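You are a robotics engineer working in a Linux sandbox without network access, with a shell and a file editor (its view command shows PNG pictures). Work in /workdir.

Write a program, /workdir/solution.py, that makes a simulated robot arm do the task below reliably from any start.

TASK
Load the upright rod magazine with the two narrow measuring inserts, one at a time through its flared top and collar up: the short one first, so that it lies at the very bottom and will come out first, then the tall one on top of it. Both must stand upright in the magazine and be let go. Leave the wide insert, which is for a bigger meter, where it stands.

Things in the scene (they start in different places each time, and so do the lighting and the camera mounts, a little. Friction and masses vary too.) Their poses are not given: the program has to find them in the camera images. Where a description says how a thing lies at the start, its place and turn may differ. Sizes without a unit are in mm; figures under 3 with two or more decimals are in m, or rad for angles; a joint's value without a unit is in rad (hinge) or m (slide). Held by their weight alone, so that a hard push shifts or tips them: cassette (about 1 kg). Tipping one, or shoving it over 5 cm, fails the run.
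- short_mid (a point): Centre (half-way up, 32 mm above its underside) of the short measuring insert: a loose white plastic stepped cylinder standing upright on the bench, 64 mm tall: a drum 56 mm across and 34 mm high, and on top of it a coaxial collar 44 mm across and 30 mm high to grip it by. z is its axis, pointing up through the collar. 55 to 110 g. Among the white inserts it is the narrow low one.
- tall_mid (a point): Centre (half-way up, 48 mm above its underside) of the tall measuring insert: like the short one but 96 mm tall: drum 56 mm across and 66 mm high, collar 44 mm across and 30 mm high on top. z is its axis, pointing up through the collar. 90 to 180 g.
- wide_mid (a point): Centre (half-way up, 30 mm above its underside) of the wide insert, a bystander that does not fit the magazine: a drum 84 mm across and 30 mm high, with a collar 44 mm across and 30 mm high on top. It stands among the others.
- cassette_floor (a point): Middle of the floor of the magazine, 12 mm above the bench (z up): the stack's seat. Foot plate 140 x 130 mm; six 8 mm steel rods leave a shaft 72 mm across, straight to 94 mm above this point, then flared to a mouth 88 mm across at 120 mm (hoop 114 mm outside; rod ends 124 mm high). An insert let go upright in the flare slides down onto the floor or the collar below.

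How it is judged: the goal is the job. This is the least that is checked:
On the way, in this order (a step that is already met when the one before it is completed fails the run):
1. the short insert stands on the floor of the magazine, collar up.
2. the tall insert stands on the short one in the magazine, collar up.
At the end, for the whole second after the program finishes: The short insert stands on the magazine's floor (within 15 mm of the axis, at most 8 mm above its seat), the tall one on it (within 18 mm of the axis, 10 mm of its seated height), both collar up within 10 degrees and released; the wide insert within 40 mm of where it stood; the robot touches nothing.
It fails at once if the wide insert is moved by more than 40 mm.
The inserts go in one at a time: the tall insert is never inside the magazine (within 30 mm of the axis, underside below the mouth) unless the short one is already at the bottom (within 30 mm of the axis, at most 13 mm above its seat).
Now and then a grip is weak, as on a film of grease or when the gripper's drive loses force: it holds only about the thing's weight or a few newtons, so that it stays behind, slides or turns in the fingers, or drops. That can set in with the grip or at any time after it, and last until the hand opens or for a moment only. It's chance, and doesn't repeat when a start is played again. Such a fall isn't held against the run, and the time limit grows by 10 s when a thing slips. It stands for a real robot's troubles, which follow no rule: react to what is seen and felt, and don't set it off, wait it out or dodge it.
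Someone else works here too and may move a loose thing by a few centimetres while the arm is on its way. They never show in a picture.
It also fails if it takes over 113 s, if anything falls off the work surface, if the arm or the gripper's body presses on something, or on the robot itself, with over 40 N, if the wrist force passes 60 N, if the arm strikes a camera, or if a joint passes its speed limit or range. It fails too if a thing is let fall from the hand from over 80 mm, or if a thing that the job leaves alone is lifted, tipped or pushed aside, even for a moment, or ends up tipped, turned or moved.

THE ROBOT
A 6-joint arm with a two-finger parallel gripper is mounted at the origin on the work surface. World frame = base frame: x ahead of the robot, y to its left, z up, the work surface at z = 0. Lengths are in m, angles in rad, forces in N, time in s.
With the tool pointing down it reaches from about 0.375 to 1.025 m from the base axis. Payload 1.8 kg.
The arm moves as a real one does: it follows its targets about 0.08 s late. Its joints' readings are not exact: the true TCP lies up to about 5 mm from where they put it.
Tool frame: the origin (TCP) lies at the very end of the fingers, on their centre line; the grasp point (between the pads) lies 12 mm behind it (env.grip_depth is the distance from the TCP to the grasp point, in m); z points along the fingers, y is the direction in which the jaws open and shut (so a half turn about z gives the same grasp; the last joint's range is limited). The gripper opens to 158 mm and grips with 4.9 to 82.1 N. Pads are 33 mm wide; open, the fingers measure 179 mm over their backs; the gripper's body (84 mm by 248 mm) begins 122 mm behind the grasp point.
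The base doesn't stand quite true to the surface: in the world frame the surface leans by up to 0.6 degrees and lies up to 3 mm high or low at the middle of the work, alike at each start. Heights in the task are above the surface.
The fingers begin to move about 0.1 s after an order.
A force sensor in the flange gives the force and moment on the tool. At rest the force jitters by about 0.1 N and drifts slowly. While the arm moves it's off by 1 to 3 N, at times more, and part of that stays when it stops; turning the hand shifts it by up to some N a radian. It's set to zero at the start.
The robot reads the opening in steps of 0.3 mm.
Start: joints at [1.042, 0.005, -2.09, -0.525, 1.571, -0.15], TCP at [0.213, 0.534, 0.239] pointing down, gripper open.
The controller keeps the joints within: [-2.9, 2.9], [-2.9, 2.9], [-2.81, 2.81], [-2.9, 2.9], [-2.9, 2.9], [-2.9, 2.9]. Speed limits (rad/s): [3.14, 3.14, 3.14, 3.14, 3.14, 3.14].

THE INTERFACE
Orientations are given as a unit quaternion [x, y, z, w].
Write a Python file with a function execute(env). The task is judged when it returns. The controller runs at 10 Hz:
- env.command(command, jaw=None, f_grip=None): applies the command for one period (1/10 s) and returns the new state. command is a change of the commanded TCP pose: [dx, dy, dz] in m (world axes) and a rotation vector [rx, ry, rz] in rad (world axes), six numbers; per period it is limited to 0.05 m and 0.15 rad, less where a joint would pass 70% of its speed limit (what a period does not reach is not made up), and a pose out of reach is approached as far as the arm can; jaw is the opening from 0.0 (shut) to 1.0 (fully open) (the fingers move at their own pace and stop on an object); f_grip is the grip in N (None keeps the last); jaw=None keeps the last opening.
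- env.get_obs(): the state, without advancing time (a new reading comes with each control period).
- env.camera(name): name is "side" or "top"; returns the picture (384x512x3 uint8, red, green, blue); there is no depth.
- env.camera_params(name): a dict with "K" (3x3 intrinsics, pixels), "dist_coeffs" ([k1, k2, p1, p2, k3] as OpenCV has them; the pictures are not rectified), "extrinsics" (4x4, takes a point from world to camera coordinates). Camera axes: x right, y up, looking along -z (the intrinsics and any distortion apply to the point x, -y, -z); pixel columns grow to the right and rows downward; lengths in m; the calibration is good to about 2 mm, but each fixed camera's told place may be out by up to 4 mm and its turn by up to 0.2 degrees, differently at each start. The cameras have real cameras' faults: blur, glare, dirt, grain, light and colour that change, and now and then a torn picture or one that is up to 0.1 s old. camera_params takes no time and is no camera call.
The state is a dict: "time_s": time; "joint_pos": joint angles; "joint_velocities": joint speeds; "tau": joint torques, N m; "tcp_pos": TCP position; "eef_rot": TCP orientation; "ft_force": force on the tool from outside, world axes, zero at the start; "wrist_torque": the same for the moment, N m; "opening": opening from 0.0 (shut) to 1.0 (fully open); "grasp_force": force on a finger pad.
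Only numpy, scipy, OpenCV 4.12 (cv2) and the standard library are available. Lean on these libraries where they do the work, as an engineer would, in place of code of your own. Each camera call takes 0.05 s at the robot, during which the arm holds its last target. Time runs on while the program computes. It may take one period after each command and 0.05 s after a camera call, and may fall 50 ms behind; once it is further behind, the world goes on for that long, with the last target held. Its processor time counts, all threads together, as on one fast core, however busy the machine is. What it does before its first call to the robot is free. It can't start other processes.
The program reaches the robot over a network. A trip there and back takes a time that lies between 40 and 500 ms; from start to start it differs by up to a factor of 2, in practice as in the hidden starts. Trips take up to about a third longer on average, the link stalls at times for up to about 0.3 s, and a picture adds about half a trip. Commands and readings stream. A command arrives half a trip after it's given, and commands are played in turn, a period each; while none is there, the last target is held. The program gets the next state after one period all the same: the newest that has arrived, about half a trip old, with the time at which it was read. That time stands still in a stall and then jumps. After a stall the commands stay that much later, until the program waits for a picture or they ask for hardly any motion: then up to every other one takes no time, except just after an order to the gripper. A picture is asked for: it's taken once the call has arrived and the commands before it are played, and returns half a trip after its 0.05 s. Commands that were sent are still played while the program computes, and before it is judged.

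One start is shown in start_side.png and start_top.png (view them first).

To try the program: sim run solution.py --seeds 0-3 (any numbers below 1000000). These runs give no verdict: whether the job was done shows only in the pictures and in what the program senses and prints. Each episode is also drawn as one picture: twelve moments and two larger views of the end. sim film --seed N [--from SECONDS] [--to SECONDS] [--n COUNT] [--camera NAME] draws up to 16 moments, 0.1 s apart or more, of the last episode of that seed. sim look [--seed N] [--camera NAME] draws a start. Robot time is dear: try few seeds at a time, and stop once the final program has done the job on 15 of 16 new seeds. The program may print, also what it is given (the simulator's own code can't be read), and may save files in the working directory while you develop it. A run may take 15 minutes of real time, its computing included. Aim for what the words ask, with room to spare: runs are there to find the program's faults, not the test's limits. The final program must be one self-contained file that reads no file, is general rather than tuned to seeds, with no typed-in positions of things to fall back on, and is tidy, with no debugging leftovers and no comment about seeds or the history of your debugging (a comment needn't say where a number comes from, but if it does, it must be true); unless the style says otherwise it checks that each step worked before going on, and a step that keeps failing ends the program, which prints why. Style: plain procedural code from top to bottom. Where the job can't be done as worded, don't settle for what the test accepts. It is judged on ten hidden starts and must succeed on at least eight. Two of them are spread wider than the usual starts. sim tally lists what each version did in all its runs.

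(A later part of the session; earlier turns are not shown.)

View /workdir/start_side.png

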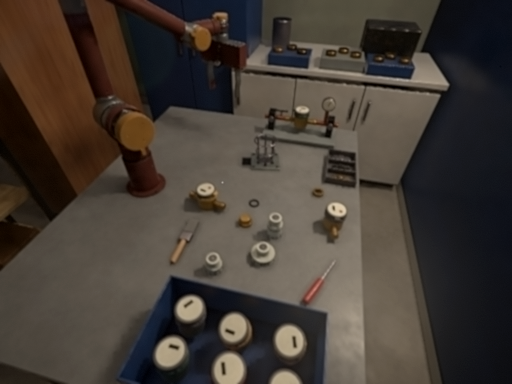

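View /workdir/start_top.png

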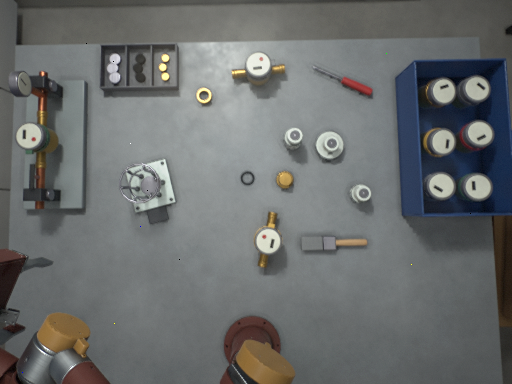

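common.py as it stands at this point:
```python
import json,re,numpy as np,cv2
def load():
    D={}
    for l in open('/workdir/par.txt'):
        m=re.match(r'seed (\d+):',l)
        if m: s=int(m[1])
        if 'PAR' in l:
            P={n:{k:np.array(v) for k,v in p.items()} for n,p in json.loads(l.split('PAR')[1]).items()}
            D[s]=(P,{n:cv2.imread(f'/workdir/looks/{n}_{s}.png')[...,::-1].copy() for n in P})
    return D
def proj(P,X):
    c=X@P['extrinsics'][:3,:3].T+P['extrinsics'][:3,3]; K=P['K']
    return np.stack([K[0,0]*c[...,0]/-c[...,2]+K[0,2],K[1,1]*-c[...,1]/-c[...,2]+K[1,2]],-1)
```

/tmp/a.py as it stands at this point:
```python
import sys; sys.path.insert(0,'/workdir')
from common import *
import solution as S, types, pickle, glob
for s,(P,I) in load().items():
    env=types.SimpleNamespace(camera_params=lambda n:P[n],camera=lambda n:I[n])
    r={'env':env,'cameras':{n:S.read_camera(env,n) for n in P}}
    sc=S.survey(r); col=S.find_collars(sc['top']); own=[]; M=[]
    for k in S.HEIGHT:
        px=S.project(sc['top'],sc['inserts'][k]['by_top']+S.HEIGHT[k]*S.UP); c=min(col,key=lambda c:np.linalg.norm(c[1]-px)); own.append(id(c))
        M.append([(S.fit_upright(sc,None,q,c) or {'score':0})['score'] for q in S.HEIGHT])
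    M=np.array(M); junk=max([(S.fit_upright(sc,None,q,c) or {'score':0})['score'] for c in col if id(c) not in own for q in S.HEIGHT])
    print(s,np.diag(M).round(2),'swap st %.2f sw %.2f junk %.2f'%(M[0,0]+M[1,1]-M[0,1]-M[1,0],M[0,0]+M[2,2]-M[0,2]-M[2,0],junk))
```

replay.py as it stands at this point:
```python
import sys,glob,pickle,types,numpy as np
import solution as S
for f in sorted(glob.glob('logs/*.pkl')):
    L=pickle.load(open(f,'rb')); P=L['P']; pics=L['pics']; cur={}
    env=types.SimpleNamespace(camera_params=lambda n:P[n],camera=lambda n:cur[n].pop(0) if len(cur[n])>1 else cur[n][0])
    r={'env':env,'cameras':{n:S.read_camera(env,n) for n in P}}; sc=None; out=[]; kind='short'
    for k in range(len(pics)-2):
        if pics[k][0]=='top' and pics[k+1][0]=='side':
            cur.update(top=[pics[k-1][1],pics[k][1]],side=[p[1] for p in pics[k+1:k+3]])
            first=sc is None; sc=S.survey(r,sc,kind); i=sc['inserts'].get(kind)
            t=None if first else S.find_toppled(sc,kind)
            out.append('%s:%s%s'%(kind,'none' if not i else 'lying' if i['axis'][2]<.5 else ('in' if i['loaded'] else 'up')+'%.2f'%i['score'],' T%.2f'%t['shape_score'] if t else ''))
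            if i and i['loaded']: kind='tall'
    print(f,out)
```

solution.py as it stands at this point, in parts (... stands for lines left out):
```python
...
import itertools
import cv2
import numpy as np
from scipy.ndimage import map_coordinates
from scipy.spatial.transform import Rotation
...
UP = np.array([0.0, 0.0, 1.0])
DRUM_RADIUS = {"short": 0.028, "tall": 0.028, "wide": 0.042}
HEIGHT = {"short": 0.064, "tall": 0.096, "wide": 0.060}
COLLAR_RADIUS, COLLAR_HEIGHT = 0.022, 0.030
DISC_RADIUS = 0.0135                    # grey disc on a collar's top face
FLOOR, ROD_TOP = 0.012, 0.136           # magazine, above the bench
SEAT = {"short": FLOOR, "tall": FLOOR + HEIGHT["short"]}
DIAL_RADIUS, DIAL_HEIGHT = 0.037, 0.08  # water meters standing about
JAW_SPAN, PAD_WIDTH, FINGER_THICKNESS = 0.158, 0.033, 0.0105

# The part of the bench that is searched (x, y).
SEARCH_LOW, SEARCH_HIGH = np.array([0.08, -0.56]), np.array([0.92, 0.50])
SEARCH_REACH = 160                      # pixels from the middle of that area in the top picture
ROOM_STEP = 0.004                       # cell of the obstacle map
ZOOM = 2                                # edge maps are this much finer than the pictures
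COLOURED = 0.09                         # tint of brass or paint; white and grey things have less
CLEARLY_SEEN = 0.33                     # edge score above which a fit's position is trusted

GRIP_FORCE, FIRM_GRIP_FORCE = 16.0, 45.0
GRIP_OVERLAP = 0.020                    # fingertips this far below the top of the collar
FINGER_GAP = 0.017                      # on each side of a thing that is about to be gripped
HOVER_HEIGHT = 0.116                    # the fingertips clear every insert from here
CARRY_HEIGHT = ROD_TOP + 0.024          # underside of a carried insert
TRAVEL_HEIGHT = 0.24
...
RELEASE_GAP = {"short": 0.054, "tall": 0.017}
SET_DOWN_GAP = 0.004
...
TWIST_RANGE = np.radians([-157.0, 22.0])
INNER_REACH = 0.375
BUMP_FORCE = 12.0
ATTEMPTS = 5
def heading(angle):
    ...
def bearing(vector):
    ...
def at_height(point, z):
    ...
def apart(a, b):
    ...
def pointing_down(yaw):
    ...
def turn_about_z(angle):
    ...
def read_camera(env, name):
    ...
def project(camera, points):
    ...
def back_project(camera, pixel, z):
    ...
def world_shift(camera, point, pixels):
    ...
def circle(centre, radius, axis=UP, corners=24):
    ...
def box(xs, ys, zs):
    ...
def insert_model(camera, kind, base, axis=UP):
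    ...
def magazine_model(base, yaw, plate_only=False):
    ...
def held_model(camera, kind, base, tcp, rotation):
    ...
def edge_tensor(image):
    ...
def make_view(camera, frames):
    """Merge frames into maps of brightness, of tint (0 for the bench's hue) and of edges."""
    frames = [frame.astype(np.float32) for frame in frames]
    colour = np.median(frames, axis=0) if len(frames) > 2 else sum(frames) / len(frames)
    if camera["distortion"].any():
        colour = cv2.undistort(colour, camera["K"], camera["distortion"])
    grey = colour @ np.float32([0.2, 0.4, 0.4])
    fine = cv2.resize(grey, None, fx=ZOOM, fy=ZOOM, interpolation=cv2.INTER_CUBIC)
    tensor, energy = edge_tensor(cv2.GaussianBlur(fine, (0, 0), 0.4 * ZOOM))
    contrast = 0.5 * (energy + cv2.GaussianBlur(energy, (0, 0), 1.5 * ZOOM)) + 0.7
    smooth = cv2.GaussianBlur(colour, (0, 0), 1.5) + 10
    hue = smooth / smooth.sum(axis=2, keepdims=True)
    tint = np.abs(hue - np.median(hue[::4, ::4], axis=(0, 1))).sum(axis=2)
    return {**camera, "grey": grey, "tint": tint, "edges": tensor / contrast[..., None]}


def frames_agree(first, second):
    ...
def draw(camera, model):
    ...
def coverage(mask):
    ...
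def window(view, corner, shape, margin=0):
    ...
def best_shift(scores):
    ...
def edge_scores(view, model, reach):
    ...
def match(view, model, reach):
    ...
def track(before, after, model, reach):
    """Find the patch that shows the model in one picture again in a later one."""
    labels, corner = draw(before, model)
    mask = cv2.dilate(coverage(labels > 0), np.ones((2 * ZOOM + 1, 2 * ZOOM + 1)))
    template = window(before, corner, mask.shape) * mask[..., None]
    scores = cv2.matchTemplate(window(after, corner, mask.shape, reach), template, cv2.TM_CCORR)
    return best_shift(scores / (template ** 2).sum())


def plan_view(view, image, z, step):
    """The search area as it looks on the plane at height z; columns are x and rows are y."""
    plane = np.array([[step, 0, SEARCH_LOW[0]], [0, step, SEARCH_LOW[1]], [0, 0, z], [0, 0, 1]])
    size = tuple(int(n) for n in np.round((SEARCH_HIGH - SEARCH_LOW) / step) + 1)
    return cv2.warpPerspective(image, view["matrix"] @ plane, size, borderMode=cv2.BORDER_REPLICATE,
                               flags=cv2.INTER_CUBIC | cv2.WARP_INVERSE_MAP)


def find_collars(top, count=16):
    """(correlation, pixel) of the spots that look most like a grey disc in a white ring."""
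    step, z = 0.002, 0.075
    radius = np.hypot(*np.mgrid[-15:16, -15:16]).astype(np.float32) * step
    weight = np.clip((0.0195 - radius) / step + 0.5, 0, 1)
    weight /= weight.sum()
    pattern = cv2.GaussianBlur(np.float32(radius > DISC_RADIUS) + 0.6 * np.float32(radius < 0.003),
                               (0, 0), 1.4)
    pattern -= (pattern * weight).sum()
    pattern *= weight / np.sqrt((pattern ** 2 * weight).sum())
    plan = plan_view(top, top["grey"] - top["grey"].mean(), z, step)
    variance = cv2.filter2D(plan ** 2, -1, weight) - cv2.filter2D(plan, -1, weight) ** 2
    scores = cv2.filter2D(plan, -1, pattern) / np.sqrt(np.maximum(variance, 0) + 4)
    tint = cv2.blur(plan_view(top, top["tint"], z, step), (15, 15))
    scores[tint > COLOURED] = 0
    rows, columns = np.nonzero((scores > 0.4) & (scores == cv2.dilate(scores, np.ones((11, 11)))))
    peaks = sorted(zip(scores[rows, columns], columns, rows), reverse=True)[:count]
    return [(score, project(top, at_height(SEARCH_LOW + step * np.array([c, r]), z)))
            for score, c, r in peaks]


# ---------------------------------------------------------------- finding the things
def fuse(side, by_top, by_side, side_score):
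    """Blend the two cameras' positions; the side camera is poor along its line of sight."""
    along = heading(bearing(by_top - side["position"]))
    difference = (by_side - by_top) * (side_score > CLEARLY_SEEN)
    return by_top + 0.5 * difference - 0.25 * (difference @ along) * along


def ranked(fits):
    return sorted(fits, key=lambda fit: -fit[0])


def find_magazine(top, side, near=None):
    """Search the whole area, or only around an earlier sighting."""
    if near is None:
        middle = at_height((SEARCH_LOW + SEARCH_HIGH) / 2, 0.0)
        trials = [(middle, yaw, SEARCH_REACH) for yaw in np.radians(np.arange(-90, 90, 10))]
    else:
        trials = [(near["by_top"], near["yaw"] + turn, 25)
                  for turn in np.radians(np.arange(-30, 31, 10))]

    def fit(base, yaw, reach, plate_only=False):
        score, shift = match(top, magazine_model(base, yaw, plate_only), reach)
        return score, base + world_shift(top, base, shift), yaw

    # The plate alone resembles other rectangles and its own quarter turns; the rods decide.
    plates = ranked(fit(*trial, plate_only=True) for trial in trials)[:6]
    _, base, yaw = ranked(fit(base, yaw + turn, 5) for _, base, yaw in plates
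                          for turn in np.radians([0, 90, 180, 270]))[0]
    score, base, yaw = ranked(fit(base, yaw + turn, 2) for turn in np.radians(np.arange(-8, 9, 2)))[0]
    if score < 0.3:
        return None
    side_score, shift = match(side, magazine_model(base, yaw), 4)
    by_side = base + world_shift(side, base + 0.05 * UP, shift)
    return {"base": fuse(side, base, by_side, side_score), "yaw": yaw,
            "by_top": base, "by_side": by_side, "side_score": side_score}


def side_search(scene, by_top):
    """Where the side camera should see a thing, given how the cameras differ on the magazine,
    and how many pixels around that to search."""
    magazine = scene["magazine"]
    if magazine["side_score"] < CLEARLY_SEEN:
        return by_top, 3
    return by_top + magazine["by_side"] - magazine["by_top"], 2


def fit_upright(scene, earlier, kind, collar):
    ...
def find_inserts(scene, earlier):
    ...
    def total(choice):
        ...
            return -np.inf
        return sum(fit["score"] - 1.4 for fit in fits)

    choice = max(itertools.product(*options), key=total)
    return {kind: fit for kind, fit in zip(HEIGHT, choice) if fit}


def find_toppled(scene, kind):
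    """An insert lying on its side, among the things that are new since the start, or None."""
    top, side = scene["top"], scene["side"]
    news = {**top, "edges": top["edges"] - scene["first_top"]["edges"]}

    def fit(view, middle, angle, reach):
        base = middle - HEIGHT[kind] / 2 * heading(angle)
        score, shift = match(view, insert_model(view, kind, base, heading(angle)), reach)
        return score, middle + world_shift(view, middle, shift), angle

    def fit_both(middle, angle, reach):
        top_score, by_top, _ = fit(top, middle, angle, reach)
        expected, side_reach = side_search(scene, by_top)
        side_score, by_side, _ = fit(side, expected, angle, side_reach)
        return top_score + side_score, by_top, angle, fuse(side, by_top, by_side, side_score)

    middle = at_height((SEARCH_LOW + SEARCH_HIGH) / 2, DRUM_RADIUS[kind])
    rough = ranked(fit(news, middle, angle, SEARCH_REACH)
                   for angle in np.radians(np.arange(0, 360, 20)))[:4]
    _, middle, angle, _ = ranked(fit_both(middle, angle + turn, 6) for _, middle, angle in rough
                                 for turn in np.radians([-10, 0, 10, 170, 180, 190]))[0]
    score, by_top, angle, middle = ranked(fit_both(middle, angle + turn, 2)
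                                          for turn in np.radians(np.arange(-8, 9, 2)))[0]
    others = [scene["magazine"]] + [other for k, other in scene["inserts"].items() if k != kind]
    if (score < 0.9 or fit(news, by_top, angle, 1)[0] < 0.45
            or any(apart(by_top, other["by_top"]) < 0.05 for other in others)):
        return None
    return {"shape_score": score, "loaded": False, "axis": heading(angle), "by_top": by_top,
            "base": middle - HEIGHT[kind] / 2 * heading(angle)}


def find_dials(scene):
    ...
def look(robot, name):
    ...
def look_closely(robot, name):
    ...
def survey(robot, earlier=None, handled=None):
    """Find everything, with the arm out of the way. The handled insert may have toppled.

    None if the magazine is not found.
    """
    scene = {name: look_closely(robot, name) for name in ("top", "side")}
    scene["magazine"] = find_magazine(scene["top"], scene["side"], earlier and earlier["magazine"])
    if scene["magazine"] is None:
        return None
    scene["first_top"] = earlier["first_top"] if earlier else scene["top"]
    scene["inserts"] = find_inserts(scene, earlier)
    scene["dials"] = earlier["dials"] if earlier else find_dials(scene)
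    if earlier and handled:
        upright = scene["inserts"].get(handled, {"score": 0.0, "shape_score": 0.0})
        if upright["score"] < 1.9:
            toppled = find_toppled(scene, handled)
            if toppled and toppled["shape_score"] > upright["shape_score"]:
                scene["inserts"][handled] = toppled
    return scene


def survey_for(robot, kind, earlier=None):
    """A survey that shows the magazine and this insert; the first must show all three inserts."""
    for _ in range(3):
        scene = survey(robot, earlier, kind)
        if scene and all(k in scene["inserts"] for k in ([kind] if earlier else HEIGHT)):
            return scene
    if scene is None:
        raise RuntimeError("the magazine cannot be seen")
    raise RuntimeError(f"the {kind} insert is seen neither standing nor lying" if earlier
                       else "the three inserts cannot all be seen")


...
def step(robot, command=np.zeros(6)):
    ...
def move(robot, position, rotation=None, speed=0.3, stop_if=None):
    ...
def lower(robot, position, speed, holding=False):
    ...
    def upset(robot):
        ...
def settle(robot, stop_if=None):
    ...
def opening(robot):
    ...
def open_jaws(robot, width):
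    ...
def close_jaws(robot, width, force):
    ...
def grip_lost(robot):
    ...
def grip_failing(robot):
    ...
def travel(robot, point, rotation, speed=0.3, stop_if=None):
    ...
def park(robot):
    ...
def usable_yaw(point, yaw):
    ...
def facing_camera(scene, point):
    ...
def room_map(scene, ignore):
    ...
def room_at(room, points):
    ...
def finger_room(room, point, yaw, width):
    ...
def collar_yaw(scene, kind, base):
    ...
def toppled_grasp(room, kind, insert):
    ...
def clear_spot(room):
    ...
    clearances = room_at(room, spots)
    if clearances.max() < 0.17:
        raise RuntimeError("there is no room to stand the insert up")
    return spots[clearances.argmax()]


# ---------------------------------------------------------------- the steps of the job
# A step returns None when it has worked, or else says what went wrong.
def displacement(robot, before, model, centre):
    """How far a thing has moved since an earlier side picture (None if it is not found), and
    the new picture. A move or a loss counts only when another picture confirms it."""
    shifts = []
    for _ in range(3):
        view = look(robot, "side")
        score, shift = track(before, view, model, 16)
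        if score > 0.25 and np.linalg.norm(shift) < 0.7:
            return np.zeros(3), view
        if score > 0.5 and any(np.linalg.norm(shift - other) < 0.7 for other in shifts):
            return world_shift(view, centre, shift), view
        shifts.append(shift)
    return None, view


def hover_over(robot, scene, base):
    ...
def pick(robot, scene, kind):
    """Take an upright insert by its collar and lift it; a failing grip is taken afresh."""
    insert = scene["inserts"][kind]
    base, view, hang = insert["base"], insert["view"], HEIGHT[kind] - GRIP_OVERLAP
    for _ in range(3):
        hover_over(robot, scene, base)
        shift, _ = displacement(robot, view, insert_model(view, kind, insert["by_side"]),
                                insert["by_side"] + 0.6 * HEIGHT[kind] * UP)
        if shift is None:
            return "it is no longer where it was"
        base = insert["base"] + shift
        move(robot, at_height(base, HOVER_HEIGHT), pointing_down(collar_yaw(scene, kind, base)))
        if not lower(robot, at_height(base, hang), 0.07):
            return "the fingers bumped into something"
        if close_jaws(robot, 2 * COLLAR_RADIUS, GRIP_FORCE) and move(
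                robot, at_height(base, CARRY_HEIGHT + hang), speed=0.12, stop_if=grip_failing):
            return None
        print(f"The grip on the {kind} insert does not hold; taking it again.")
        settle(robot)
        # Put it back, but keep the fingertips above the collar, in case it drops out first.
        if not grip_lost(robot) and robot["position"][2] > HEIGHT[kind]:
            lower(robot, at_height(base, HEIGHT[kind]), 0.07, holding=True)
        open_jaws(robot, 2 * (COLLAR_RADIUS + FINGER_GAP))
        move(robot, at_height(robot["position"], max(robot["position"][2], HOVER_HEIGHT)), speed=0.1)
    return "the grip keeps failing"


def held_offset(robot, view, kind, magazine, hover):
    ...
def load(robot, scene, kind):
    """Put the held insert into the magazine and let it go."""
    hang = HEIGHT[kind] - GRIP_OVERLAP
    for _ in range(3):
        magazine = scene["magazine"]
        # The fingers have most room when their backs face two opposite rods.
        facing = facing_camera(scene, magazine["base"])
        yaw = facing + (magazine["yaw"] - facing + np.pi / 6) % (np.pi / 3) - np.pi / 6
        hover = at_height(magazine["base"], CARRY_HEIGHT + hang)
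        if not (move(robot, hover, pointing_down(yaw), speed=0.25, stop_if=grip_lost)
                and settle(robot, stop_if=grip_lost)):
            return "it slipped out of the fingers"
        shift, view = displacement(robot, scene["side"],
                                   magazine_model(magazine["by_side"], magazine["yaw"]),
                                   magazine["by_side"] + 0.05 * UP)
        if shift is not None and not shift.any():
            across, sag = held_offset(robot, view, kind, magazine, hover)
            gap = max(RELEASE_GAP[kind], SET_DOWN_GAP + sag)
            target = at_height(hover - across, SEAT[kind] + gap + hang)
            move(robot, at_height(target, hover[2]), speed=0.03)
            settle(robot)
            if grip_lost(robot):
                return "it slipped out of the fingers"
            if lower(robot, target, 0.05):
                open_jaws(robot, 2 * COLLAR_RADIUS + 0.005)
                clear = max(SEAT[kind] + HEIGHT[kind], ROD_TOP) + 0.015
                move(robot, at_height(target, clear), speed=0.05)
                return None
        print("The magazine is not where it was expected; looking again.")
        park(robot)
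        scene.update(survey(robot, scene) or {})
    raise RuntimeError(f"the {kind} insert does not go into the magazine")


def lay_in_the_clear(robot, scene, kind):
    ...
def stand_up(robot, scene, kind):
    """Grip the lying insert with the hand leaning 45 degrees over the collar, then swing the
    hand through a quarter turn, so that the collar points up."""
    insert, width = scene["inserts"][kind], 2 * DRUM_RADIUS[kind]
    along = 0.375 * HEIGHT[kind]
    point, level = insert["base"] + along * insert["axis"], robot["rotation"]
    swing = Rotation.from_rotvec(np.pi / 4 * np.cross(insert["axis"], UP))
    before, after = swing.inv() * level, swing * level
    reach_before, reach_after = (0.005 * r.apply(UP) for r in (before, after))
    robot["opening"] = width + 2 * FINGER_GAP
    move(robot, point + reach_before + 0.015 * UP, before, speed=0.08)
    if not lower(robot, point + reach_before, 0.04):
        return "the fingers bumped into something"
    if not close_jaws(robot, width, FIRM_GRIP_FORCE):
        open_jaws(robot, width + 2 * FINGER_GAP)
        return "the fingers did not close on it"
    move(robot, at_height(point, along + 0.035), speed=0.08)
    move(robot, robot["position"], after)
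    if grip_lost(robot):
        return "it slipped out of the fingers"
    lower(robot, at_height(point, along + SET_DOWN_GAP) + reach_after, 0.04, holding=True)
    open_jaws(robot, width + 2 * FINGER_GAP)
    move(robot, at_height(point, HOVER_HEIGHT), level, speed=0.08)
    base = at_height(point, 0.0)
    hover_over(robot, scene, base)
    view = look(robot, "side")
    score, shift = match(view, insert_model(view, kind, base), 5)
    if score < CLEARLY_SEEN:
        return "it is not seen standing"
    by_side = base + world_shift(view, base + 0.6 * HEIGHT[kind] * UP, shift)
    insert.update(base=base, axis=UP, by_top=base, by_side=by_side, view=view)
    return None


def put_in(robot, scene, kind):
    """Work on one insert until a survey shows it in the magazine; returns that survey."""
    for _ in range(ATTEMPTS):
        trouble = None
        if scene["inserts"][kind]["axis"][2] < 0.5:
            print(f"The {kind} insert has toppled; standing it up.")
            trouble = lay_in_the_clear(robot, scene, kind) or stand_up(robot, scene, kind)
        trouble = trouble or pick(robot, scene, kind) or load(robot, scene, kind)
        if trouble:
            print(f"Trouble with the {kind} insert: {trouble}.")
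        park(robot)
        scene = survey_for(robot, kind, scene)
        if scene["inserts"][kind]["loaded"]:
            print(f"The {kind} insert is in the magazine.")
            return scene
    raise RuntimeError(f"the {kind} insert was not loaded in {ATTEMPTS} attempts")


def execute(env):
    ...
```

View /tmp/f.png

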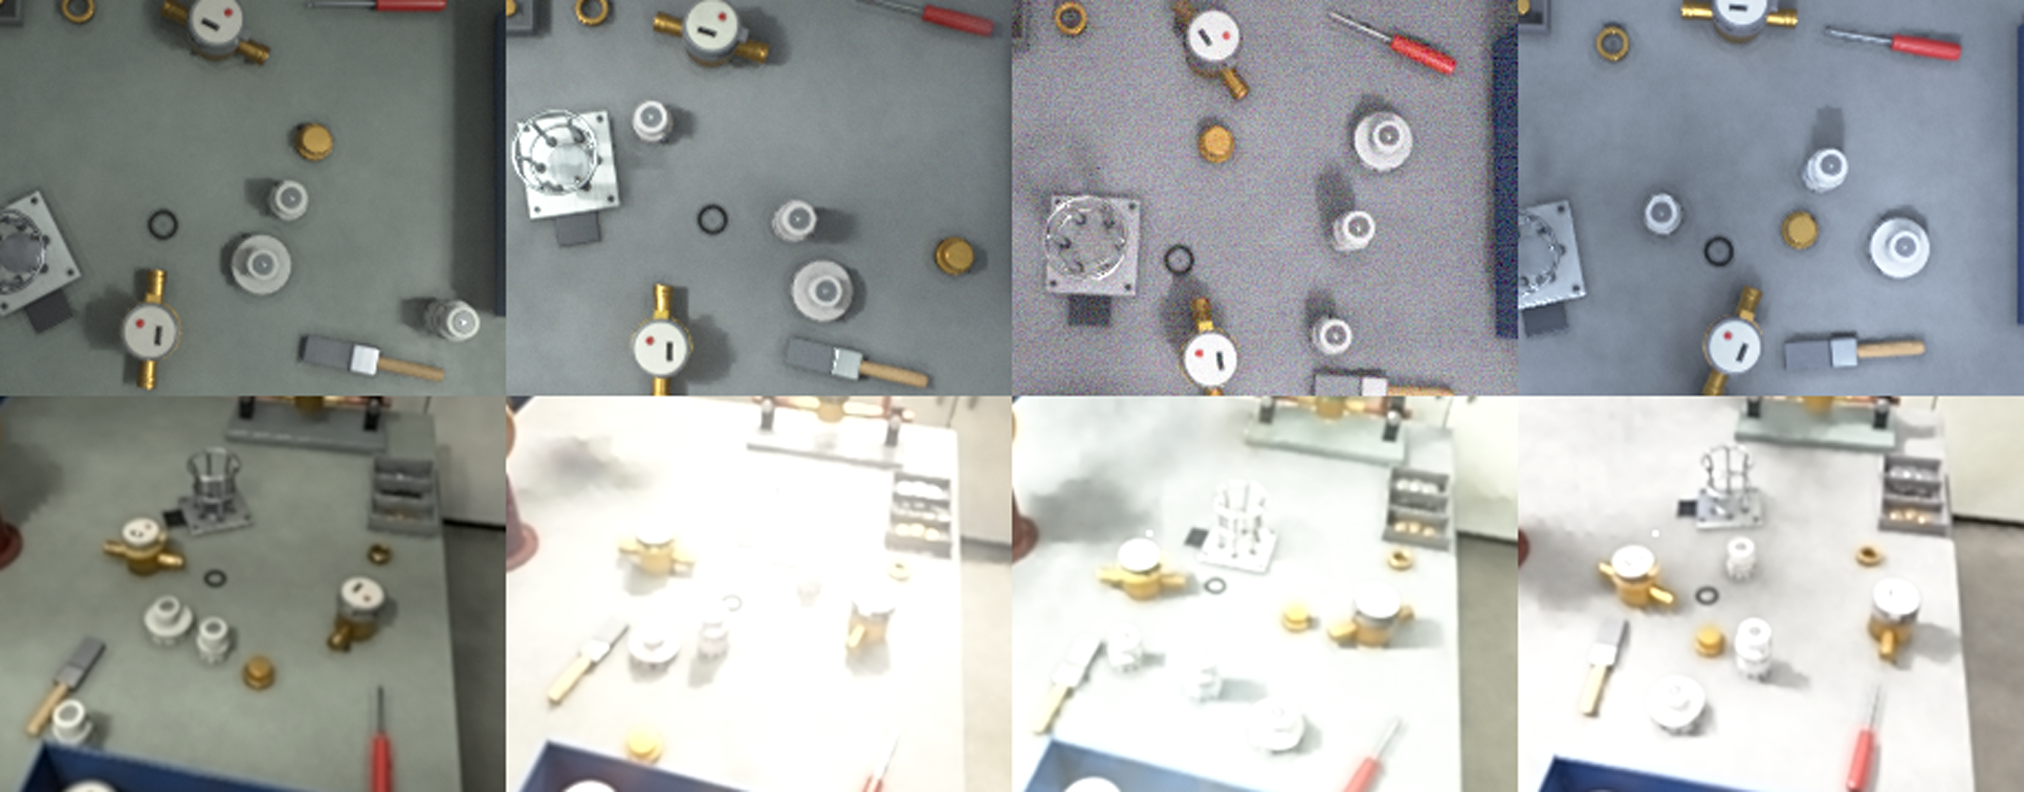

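```bash
cd /workdir; cat > /tmp/a.py <<'E'
import sys; sys.path.insert(0,'/workdir')
from common import *
import solution as S, types
from scipy.optimize import least_squares
from scipy.special import erf
from multiprocessing import Pool
D=load()
def one(s):
    P,I=D[s]
    env=types.SimpleNamespace(camera_params=lambda n:P[n],camera=lambda n:I[n])
    r={'env':env,'cameras':{n:S.read_camera(env,n) for n in P}}
    sc=S.survey(r); top=sc['top']
    if s==60:
        print([(round(float(a),2),b.round()) for a,b in S.find_collars(top)]); print(top['tint'][212:222,374:386].round(2))
    if len(sc['inserts'])<3: return s,None
    out=[]
    for k in('short','tall'):
        px=S.project(top,sc['inserts'][k]['by_top']+S.HEIGHT[k]*S.UP)
        c=S.back_project(top,px,.08); u,v=np.meshgrid(*[np.arange(int(a)-8,int(a)+10) for a in px])
        X=np.array([S.back_project(top,p,.08)[:2] for p in zip(u.ravel(),v.ravel())])-c[:2]; g=top['grey'][v.ravel(),u.ravel()]; X*=1e3
        m=(np.hypot(*X.T)<18.5)&(np.hypot(*X.T)>6); X=X[m]; g=g[m]
        def res(p):
            e=erf((np.hypot(*(X-p[:2]).T)-p[2])/p[3]); A=np.c_[e,e*0+1,X]; return A@np.linalg.lstsq(A,g,rcond=None)[0]-g
        out.append(least_squares(res,[0,0,13.5,2.5]).x[2])
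    tn=[round(float(cv2.blur(top['tint'],(10,10))[tuple(S.project(top,f['by_top']+S.HEIGHT[k]*S.UP).round().astype(int)[::-1])]),2) for k,f in sc['inserts'].items()]
    return s,(round(out[1]-out[0],2),max(tn))
R=Pool(4).map(one,sorted(D)); print([(s,float(x[0]),x[1]) for s,x in R if x])
E
OMP_NUM_THREADS=1 python3 /tmp/a.py
```

```text
[(0.91, array([302., 160.])), (0.91, array([289., 189.])), (0.75, array([174.,  41.])), (0.69, array([235., 196.])), (0.68, array([143.,  68.])), (0.68, array([124.,  41.])), (0.68, array([173.,  73.])), (0.65, array([230., 237.])), (0.65, array([143.,  50.])), (0.65, array([419., 195.])), (0.64, array([135.,  39.])), (0.64, array([150.,  40.])), (0.62, array([110.,  51.])), (0.61, array([361., 209.])), (0.6, array([177., 199.])), (0.6, array([288., 158.]))]
[[0.01 0.01 0.01 0.01 0.01 0.01 0.01 0.01 0.01 0.01 0.01 0.01]
 [0.01 0.01 0.01 0.01 0.01 0.01 0.01 0.01 0.01 0.01 0.01 0.01]
 [0.01 0.01 0.01 0.01 0.01 0.02 0.02 0.02 0.01 0.01 0.01 0.01]
 [0.01 0.01 0.01 0.01 0.02 0.02 0.02 0.02 0.02 0.01 0.01 0.01]
 [0.01 0.01 0.01 0.01 0.02 0.02 0.02 0.02 0.02 0.01 0.01 0.01]
 [0.01 0.01 0.01 0.01 0.02 0.02 0.02 0.02 0.02 0.01 0.01 0.01]
 [0.01 0.01 0.01 0.01 0.01 0.02 0.02 0.02 0.01 0.01 0.01 0.01]
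 [0.01 0.01 0.01 0.01 0.01 0.01 0.01 0.01 0.01 0.01 0.01 0.01]
 [0.01 0.01 0.01 0.01 0.01 0.01 0.01 0.01 0.01 0.01 0.01 0.01]
 [0.01 0.01 0.01 0.01 0.01 0.01 0.01 0.01 0.01 0.01 0.01 0.01]]
[(1, 0.64, 0.01), (2, 0.55, 0.01), (3, 0.61, 0.02), (4, 0.43, 0.01), (5, 0.89, 0.02), (6, 0.5, 0.01), (7, 0.54, 0.01), (8, 0.6, 0.02), (9, 1.08, 0.0), (10, 0.65, 0.01), (11, -0.07, 0.01), (12, 0.06, 0.01), (13, 0.38, 0.01), (14, -0.01, 0.01), (15, 0.21, 0.01), (16, 0.46, 0.01), (17, 0.6, 0.01), (18, -0.05, 0.01), (19, -0.02, 0.01), (20, 0.96, 0.02), (21, 0.48, 0.0), (22, 0.31, 0.01), (23, -0.04, 0.01), (24, 0.54, 0.01), (25, 0.37, 0.01), (26, 0.05, 0.01), (27, 0.56, 0.01), (28, 0.49, 0.01), (29, 0.26, 0.01), (30, 0.9, 0.01), (31, 0.62, 0.01), (32, 0.36, 0.01), (33, 0.47, 0.01), (34, 0.54, 0.02), (35, 0.11, 0.01), (36, 0.18, 0.01), (37, 0.91, 0.01), (38, 0.42, 0.01), (39, 0.9, 0.02), (40, 0.63, 0.01), (41, 0.28, 0.01), (42, 0.38, 0.0), (43, 0.47, 0.01), (44, 0.56, 0.01), (45, -0.65, 0.01), (46, 0.5, 0.01), (47, 0.47, 0.01), (48, 0.38, 0.02), (49, 0.72, 0.01), (50, 0.36, 0.02), (51, 0.42, 0.01), (52, 0.48, 0.01), (53, 0.37, 0.01), (54, 0.6, 0.01), (55, 0.68, 0.01), (56, -0.46, 0.0), (57, 0.52, 0.01), (58, 0.6, 0.01), (59, 0.48, 0.01), (61, 0.53, 0.01), (62, 0.51, 0.01), (63, 0.24, 0.01), (64, 0.35, 0.01), (65, 0.59, 0.01), (66, 0.52, 0.02), (67, 0.55, 0.0), (68, 0.37, 0.01), (69, 0.59, 0.01), (70, 0.68, 0.01), (71, -0.5, 0.01), (72, 0.62, 0.01), (1001, -2.59, 0.09)]
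```

```bash
cd /workdir; cp solution.py v4.py; python3 - <<'E'
s=open('solution.py').read()
def rep(a,b):
    global s
    assert s.count(a)==1,a
    s=s.replace(a,b)
def between(a,b,new):
    global s
    i=s.index(a); j=s.index(b,i) if b else len(s); s=s[:i]+new+s[j:]
rep('''    frames = [frame.astype(np.float32) for frame in frames]
    colour = np.median(frames, axis=0) if len(frames) > 2 else sum(frames) / len(frames)
''','''    colour = np.median(frames, axis=0).astype(np.float32)
    around = np.uint8([[1, 1, 1], [1, 0, 1], [1, 1, 1]])    # stuck pixels stand out from these
    colour = np.clip(colour, cv2.erode(colour, around) - 15, cv2.dilate(colour, around) + 15)
''')
rep('''    scores = cv2.matchTemplate(window(after, corner, mask.shape, reach), template, cv2.TM_CCORR)
    return best_shift(scores / (template ** 2).sum())
''','''    later = window(after, corner, mask.shape, reach)
    energy = cv2.matchTemplate((later ** 2).sum(axis=2), mask ** 2, cv2.TM_CCORR)
    scores = cv2.matchTemplate(later, template, cv2.TM_CCORR)
    return best_shift(scores / np.sqrt((np.abs(energy) + 1) * ((template ** 2).sum() + 1)))
''')
rep('def find_collars(top, count=16):\n    """(correlation, pixel) of the spots','def find_collars(view, count):\n    """(view, correlation, pixel) of the spots')
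rep('plan = plan_view(top, top["grey"] - top["grey"].mean(), z, step)','plan = plan_view(view, view["grey"] - view["grey"].mean(), z, step)')
between('    tint = cv2.blur(plan_view(top','\n\n# ---------------------------------------------------------------- finding','''    white = cv2.blur(plan_view(view, view["tint"], z, step), (15, 15)) < COLOURED
    rows, columns = np.nonzero(white & (scores > 0.4) & (scores == cv2.dilate(scores, np.ones((11, 11)))))
    peaks = sorted(zip(scores[rows, columns], columns, rows), reverse=True)[:count]
    return [(view, score, project(view, at_height(SEARCH_LOW + step * np.array([c, r]), z)))
            for score, c, r in peaks]
''')
between('def fuse','def ranked','''def fuse(side, by_top, by_side, top_score, side_score):
    """Blend the two cameras' positions; the side camera is poor along its line of sight."""
    if min(top_score, side_score) < CLEARLY_SEEN:
        return by_top if top_score > side_score else by_side
    along = heading(bearing(by_top - side["position"]))
    difference = by_side - by_top
    return by_top + 0.5 * difference - 0.25 * (difference @ along) * along


''')
rep('fuse(side, base, by_side, side_score)','fuse(side, base, by_side, score, side_score)')
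rep('''        return top_score + side_score, by_top, angle, fuse(side, by_top, by_side, side_score)''','''        return (top_score + side_score, by_top, angle,
                fuse(side, by_top, by_side, top_score, side_score))''')
between('def side_search','def find_toppled','''def side_offset(scene):
    """How far the side camera's positions lie from the top camera's, judged by the magazine,
    and how many pixels around that to search."""
    magazine = scene["magazine"]
    if magazine["side_score"] < CLEARLY_SEEN:
        return np.zeros(3), 3
    return magazine["by_side"] - magazine["by_top"], 2


def fit_upright(scene, earlier, kind, collar):
    """Score the reading of a collar spot as an insert of this kind, on the bench or loaded."""
    top, side, shaft = scene["top"], scene["side"], scene["magazine"]["by_top"]
    view, correlation, pixel = collar
    offset, reach = side_offset(scene)
    top_reach = 1 if view is top else reach

    def base_at(z):
        return at_height(back_project(view, pixel, z + HEIGHT[kind]), z) - offset * (view is side)

    loaded = kind in SEAT and apart(base_at(SEAT[kind]), shaft) < 0.018
    base = base_at(SEAT[kind] if loaded else 0.0)
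    if not loaded and apart(base, shaft) < 0.06:
        return None
    middle = base + 0.6 * HEIGHT[kind] * UP
    top_model, side_model = insert_model(top, kind, base), insert_model(side, kind, base + offset)
    top_score, top_shift = match(top, top_model, top_reach)
    side_score, side_shift = match(side, side_model, reach)
    shape_score = top_score + side_score
    by_top = base + world_shift(top, middle, top_shift)
    by_side = base + offset + world_shift(side, middle, side_shift)
    if earlier:
        # An insert is either where it was, or at a spot that did not look like one before.
        before = earlier["inserts"].get(kind)
        stayed = before and apart(before["by_top"], by_top) < 0.01
        if not stayed and (match(earlier["top"], top_model, top_reach)[0]
                           + match(earlier["side"], side_model, reach)[0]) > 0.85 * shape_score:
            return None
    if loaded:
        shape_score += 0.2              # makes up for what the rods hide
    return {"score": correlation + shape_score, "shape_score": shape_score, "loaded": loaded,
            "base": fuse(side, by_top, by_side, top_score, side_score), "axis": UP,
            "by_top": by_top, "by_side": by_side, "side_score": side_score, "view": side}


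def find_inserts(scene, earlier):
    """The best joint reading of the collar spots, without inserts that are not seen upright,
    and whether it reads nearly as well with the short and the tall insert exchanged."""
    collars = find_collars(scene["top"], 10) + find_collars(scene["side"], 6)
    options = []
    for kind in ("short", "tall", "wide"):
        fits = [fit_upright(scene, earlier, kind, collar) for collar in collars]
        options.append([fit for fit in fits if fit and fit["score"] > 1.5] + [None])

    def same_place(a, b):
        return a and b and apart(a["base"], b["base"]) < 0.045

    def total(choice):
        if any(same_place(a, b) for a, b in itertools.combinations(choice, 2)):
            return -np.inf
        return sum(fit["score"] - 1.4 for fit in choice if fit)

    choices = list(itertools.product(*options))
    best = max(choices, key=total)
    doubt = any(same_place(choice[0], best[1]) and total(choice) > total(best) - 0.3
                for choice in choices)
    return {kind: fit for kind, fit in zip(("short", "tall", "wide"), best) if fit}, doubt


''')
rep('''        expected, side_reach = side_search(scene, by_top)
        side_score, by_side, _ = fit(side, expected, angle, side_reach)''','''        offset, side_reach = side_offset(scene)
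        side_score, by_side, _ = fit(side, by_top + offset, angle, side_reach)''')
rep('''    scene["inserts"] = find_inserts(scene, earlier)
''','''    scene["inserts"], doubt = find_inserts(scene, earlier)
    scene["doubt"] = earlier["doubt"] if earlier else doubt
''')
rep('COLOURED = 0.09 ','COLOURED = 0.07 ')
between('def pick(','        if not lower(robot, at_height(base, hang), 0.07)','''def feels_tall(robot, scene, base):
    """Shut the fingers where the supposed short insert would have its collar if it were the tall
    one. If they meet one, let it go again and exchange the two inserts' names in the scene."""
    top, inserts = scene["top"], scene["inserts"]

    def reread(point, kind, other):
        return at_height(back_project(top, project(top, point + HEIGHT[kind] * UP), HEIGHT[other]), 0.0)

    probe = at_height(reread(base, "short", "tall"), HEIGHT["tall"] - GRIP_OVERLAP)
    move(robot, at_height(probe, HOVER_HEIGHT))
    if not lower(robot, probe, 0.07):
        raise RuntimeError("the fingers bumped while feeling which insert is the short one")
    met = close_jaws(robot, 2 * COLLAR_RADIUS, GRIP_FORCE)
    open_jaws(robot, 2 * (COLLAR_RADIUS + FINGER_GAP))
    scene["doubt"] = False
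    if met:
        scene["inserts"] = {other: {"by_top": reread(inserts[kind]["by_top"], kind, other)}
                            for kind, other in (("short", "tall"), ("tall", "short"), ("wide", "wide"))
                            if kind in inserts}
    return met


def pick(robot, scene, kind, trust_survey):
    """Take an upright insert by its collar and lift it; a failing grip is taken afresh.

    With trust_survey, go ahead even if the side camera cannot make the insert out.
    """
    insert = scene["inserts"][kind]
    base, view, hang = insert["base"], insert["view"], HEIGHT[kind] - GRIP_OVERLAP
    for attempt in range(3):
        hover_over(robot, scene, base)
        shift, _ = displacement(robot, view, insert_model(view, kind, insert["by_side"]),
                                insert["by_side"] + 0.6 * HEIGHT[kind] * UP)
        if shift is None or (shift.any() and insert["side_score"] < CLEARLY_SEEN):
            if attempt > 0 or not trust_survey:
                return NOT_SEEN
            shift = np.zeros(3)
        base = insert["base"] + shift
        move(robot, at_height(base, HOVER_HEIGHT), pointing_down(collar_yaw(scene, kind, base)))
        if scene["doubt"]:
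            if feels_tall(robot, scene, base):
                return "the one taken for it is the tall one"
            move(robot, at_height(base, robot["position"][2]))
''')
rep('''    return "the grip keeps failing"''','''    raise RuntimeError(f"the grip on the {kind} insert keeps failing")''')
rep('''# A step returns None when it has worked, or else says what went wrong.
''','''# A step returns None when it has worked, or else says what went wrong.
NOT_SEEN = "the side camera does not show it where it was"


''')
rep('''        if shift is not None and not shift.any():
''','''        # A dazzled side camera can tell nothing, and then the survey has to do.
        dazzled = magazine["side_score"] < CLEARLY_SEEN
        if (dazzled or attempt > 0) if shift is None else not shift.any():
''')
rep('''        # A dazzled side camera can tell nothing, and then the survey has to do.
        dazzled = magazine["side_score"] < CLEARLY_SEEN
        if (dazzled or attempt > 0) if shift is None else not shift.any():
''','''        if shift is None:               # nothing to tell from the side: a fresh survey has to do
            in_place = attempt > 0 or magazine["side_score"] < CLEARLY_SEEN
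        else:
            in_place = not shift.any()
        if in_place:
''')
rep('''    for _ in range(3):
        magazine = scene''','''    for attempt in range(3):
        magazine = scene''')
rep('by_side=by_side, view=view)','by_side=by_side, side_score=score, view=view)')
rep('''    for _ in range(ATTEMPTS):
        trouble = None
''','''    trouble = None
    for _ in range(ATTEMPTS):
        trust_survey, trouble = trouble == NOT_SEEN, None
''')
rep('pick(robot, scene, kind) or','pick(robot, scene, kind, trust_survey) or')
open('solution.py','w').write(s)
E
cat > marg.py <<'E'
import sys; sys.path.insert(0,'/workdir')
from common import *
import solution as S, v4, types, time
from multiprocessing import Pool
D=load()
def one(s):
    P,I=D[s]
    env=types.SimpleNamespace(camera_params=lambda n:P[n],camera=lambda n:I[n])
    r={'env':env,'cameras':{n:S.read_camera(env,n) for n in P}}
    t=time.process_time(); sc=S.survey(r); t=time.process_time()-t; old=v4.survey(r)
    F=sc['inserts']; col=S.find_collars(sc['top'],10)+S.find_collars(sc['side'],6)
    fits=[S.fit_upright(sc,None,k,c) for k in S.HEIGHT for c in col]
    junk=max([0]+[f['score'] for f in fits if f and all(S.apart(f['base'],g['base'])>.045 for g in F.values())])
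    d=[round(S.apart(F[k]['base'],old['inserts'][k]['base'])*1e3) if k in old['inserts'] else None for k in F]
    return '%d %s %s junk %.2f dmag %.1f %s t%.1f'%(s,np.round([f['score'] for f in F.values()],2),d,junk,1e3*S.apart(sc['magazine']['base'],old['magazine']['base']),'DOUBT' if sc['doubt'] else '',t)+(str([f['base'].round(3) for f in F.values()]) if s in(60,1001) else '')
for t in Pool(4).map(one,sorted(D)): print(t)
E
OMP_NUM_THREADS=1 python3 marg.py; python3 replay.py
```

```text
1 [2.55 2.53 2.83] [0, 0, 0] junk 1.52 dmag 0.0  t2.2
2 [2.48 2.56 2.43] [0, 0, 0] junk 1.16 dmag 0.0  t2.1
3 [2.51 2.42 2.71] [0, 0, 0] junk 1.42 dmag 0.1  t2.2
4 [2.39 2.43 2.66] [0, 0, 0] junk 1.37 dmag 0.0  t2.1
5 [2.03 2.12 2.32] [0, 0, 0] junk 1.23 dmag 0.0 DOUBT t2.4
6 [2.21 2.45 2.71] [0, 0, 0] junk 1.38 dmag 0.0  t2.3
7 [2.4  2.42 2.38] [0, 0, 0] junk 1.31 dmag 0.0  t2.2
8 [2.55 2.55 2.65] [0, 0, 0] junk 1.25 dmag 0.0  t2.3
9 [2.05 2.1  2.48] [0, 0, 0] junk 1.26 dmag 0.0 DOUBT t2.4
10 [2.48 2.44 2.8 ] [0, 0, 0] junk 1.42 dmag 0.0  t2.4
11 [2.12 2.11 2.32] [0, 0, 0] junk 1.21 dmag 0.0  t2.2
12 [2.43 2.38 2.7 ] [0, 0, 0] junk 1.48 dmag 0.1  t2.2
13 [2.41 2.45 2.7 ] [0, 0, 0] junk 1.49 dmag 0.0  t2.2
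14 [2.1  2.27 2.49] [0, 0, 0] junk 1.47 dmag 0.0  t2.2
15 [2.58 2.51 2.72] [0, 0, 0] junk 1.36 dmag 0.0  t2.3
16 [2.47 2.5  2.66] [0, 0, 0] junk 1.16 dmag 0.0  t2.3
17 [2.37 2.43 2.53] [0, 0, 0] junk 1.38 dmag 0.0  t2.2
18 [2.33 2.09 2.64] [0, 0, 0] junk 1.44 dmag 0.0  t2.3
19 [2.34 2.44 2.73] [0, 0, 0] junk 1.44 dmag 0.0  t2.3
20 [2.59 2.5  2.67] [0, 0, 0] junk 1.38 dmag 0.0  t2.3
21 [2.41 2.4  2.59] [0, 0, 0] junk 1.90 dmag 0.0  t2.2
22 [2.46 2.32 2.68] [0, 0, 0] junk 1.35 dmag 0.0  t2.2
23 [2.48 2.45 2.61] [0, 0, 0] junk 1.26 dmag 0.0  t2.3
24 [2.54 2.44 2.66] [0, 0, 0] junk 1.46 dmag 0.0  t2.5
25 [2.48 2.43 2.67] [0, 0, 0] junk 1.45 dmag 0.0  t2.5
26 [2.34 2.24 2.29] [2, 0, 0] junk 1.30 dmag 0.0 DOUBT t2.3
27 [2.47 2.41 2.61] [0, 0, 0] junk 1.35 dmag 0.0  t2.3
28 [2.52 2.35 2.79] [0, 0, 0] junk 1.60 dmag 0.1  t2.3
29 [2.57 2.34 2.76] [0, 0, 0] junk 1.34 dmag 0.0  t2.2
30 [2.54 2.59 2.75] [0, 0, 0] junk 1.41 dmag 0.0  t2.5
31 [2.05 1.91 2.12] [0, 0, 0] junk 1.13 dmag 0.0 DOUBT t2.3
32 [2.43 2.25 2.55] [0, 0, 0] junk 1.24 dmag 0.0  t2.3
33 [2.56 2.58 2.61] [0, 0, 0] junk 1.47 dmag 0.1  t2.7
34 [2.47 2.44 2.66] [0, 0, 0] junk 1.41 dmag 0.0  t2.2
35 [2.5  2.5  2.78] [0, 0, 0] junk 1.18 dmag 0.0  t2.4
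36 [2.34 2.49 2.65] [0, 0, 0] junk 1.40 dmag 0.0  t2.2
37 [2.13 2.26 2.52] [0, 0, 0] junk 1.40 dmag 0.0  t2.3
38 [2.59 2.47 2.66] [0, 0, 0] junk 1.37 dmag 0.1  t2.2
39 [2.69 2.41 2.71] [0, 0, 0] junk 1.41 dmag 0.0  t2.3
40 [2.44 2.51 2.69] [0, 0, 0] junk 1.39 dmag 0.0  t2.3
41 [2.24 2.44 2.7 ] [0, 0, 0] junk 1.91 dmag 0.0  t2.4
42 [2.49 2.28 2.56] [0, 0, 0] junk 1.16 dmag 0.1  t2.3
43 [2.48 2.48 2.82] [0, 0, 0] junk 1.30 dmag 0.0  t2.3
44 [2.45 2.46 2.61] [0, 0, 0] junk 1.31 dmag 0.0  t2.4
45 [2.66 2.51 2.77] [0, 0, 0] junk 1.28 dmag 0.0  t2.3
46 [2.23 2.4  2.65] [0, 0, 0] junk 1.41 dmag 0.0  t2.2
47 [2.43 2.33 2.7 ] [0, 0, 0] junk 1.30 dmag 0.0  t2.2
48 [2.54 2.48 2.79] [0, 0, 0] junk 1.46 dmag 0.0  t2.3
49 [2.39 2.43 2.62] [0, 0, 0] junk 1.41 dmag 0.0  t2.5
50 [2.47 2.43 2.79] [0, 0, 0] junk 1.43 dmag 0.0  t2.2
51 [2.56 2.44 2.8 ] [0, 0, 0] junk 1.20 dmag 0.0  t2.3
52 [2.55 2.48 2.69] [0, 0, 0] junk 1.46 dmag 0.0  t2.2
53 [2.56 2.42 2.56] [0, 0, 0] junk 1.30 dmag 0.0  t2.6
54 [2.23 2.43 2.68] [0, 0, 0] junk 1.37 dmag 0.0  t2.4
55 [2.42 2.4  2.76] [0, 0, 0] junk 1.45 dmag 0.1  t2.3
56 [2.29 2.18 2.15] [0, 0, 0] junk 1.56 dmag 0.0  t2.3
57 [2.53 2.39 2.79] [0, 0, 0] junk 1.38 dmag 0.0  t2.5
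58 [2.45 2.34 2.71] [0, 0, 0] junk 1.47 dmag 0.0  t2.4
59 [2.45 2.41 2.56] [0, 0, 0] junk 1.34 dmag 0.1  t2.3
60 [2.46 2.28 2.75] [0, None, 0] junk 1.39 dmag 0.0  t2.3[array([ 0.541, -0.17 ,  0.   ]), array([ 0.377, -0.397, -0.   ]), array([ 0.449, -0.133,  0.   ])]
61 [2.61 2.51 2.76] [0, 0, 0] junk 1.41 dmag 0.0  t2.2
62 [2.44 2.48 2.81] [0, 0, 0] junk 1.38 dmag 0.1  t2.4
63 [2.47 2.28 2.73] [0, 0, 0] junk 1.38 dmag 0.0  t2.1
64 [2.51 2.36 2.81] [0, 0, 0] junk 1.31 dmag 0.0  t2.1
65 [2.4  2.37 2.71] [0, 0, 0] junk 1.42 dmag 0.0  t2.2
66 [2.37 2.26 2.69] [0, 0, 0] junk 1.31 dmag 0.0  t2.4
67 [2.48 2.35 2.72] [0, 0, 0] junk 1.47 dmag 0.0  t2.2
68 [2.49 2.47 2.74] [0, 0, 0] junk 1.21 dmag 0.8  t2.2
69 [2.47 2.44 2.69] [0, 0, 0] junk 1.48 dmag 0.0  t2.2
70 [2.56 2.26 2.7 ] [0, 0, 0] junk 1.40 dmag 0.0  t2.1
71 [2.39 1.92 2.37] [0, 0, 0] junk 1.34 dmag 0.0 DOUBT t2.3
72 [2.45 2.37 2.65] [0, 0, 0] junk 1.92 dmag 0.0  t2.3
1001 [2.31 2.41 2.76] [614, 0, 0] junk 1.34 dmag 0.0  t2.2[array([ 0.38 , -0.341,  0.   ]), array([ 0.695, -0.044,  0.   ]), array([ 0.673, -0.3  ,  0.   ])]
logs/4924794.pkl ['short:up2.47', 'short:up2.50', 'short:in2.11', 'tall:in2.28']
logs/4977071.pkl ['short:up2.53', 'short:in2.07', 'tall:in2.16']
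logs/5028318.pkl ['short:up2.35', 'short:in2.15', 'tall:in2.04']
logs/5067972.pkl ['short:up2.03', 'short:in1.98', 'tall:in1.96']
logs/5125827.pkl ['short:up2.41', 'short:in1.95', 'tall:lying T1.57', 'tall:in2.04']
logs/5128463.pkl ['short:up2.39', 'short:lying T1.66']
logs/5132046.pkl ['short:up2.55', 'short:up2.38 T0.94']
logs/5155803.pkl ['short:up2.53', 'short:in1.98', 'tall:in1.81']
logs/5157870.pkl ['short:up2.33', 'short:lying T1.51', 'short:in1.93', 'tall:in2.09 T0.91']
logs/5161444.pkl ['short:up2.54', 'short:in1.92', 'tall:in2.28']
logs/5164596.pkl ['short:up2.42', 'short:lying T1.77', 'short:in1.92', 'tall:in2.34']
logs/5192614.pkl ['short:up2.47', 'short:up2.44', 'short:in2.04', 'tall:in2.12']
logs/5204107.pkl ['short:up2.25', 'short:in2.03', 'tall:in2.16']
logs/5210649.pkl ['short:up2.40', 'short:in2.10', 'tall:in1.97']
logs/5234978.pkl ['short:up2.11', 'short:in1.71', 'tall:in1.80']
logs/5241161.pkl ['short:up2.36', 'short:in2.01', 'tall:lying T2.07', 'tall:in2.36']
```

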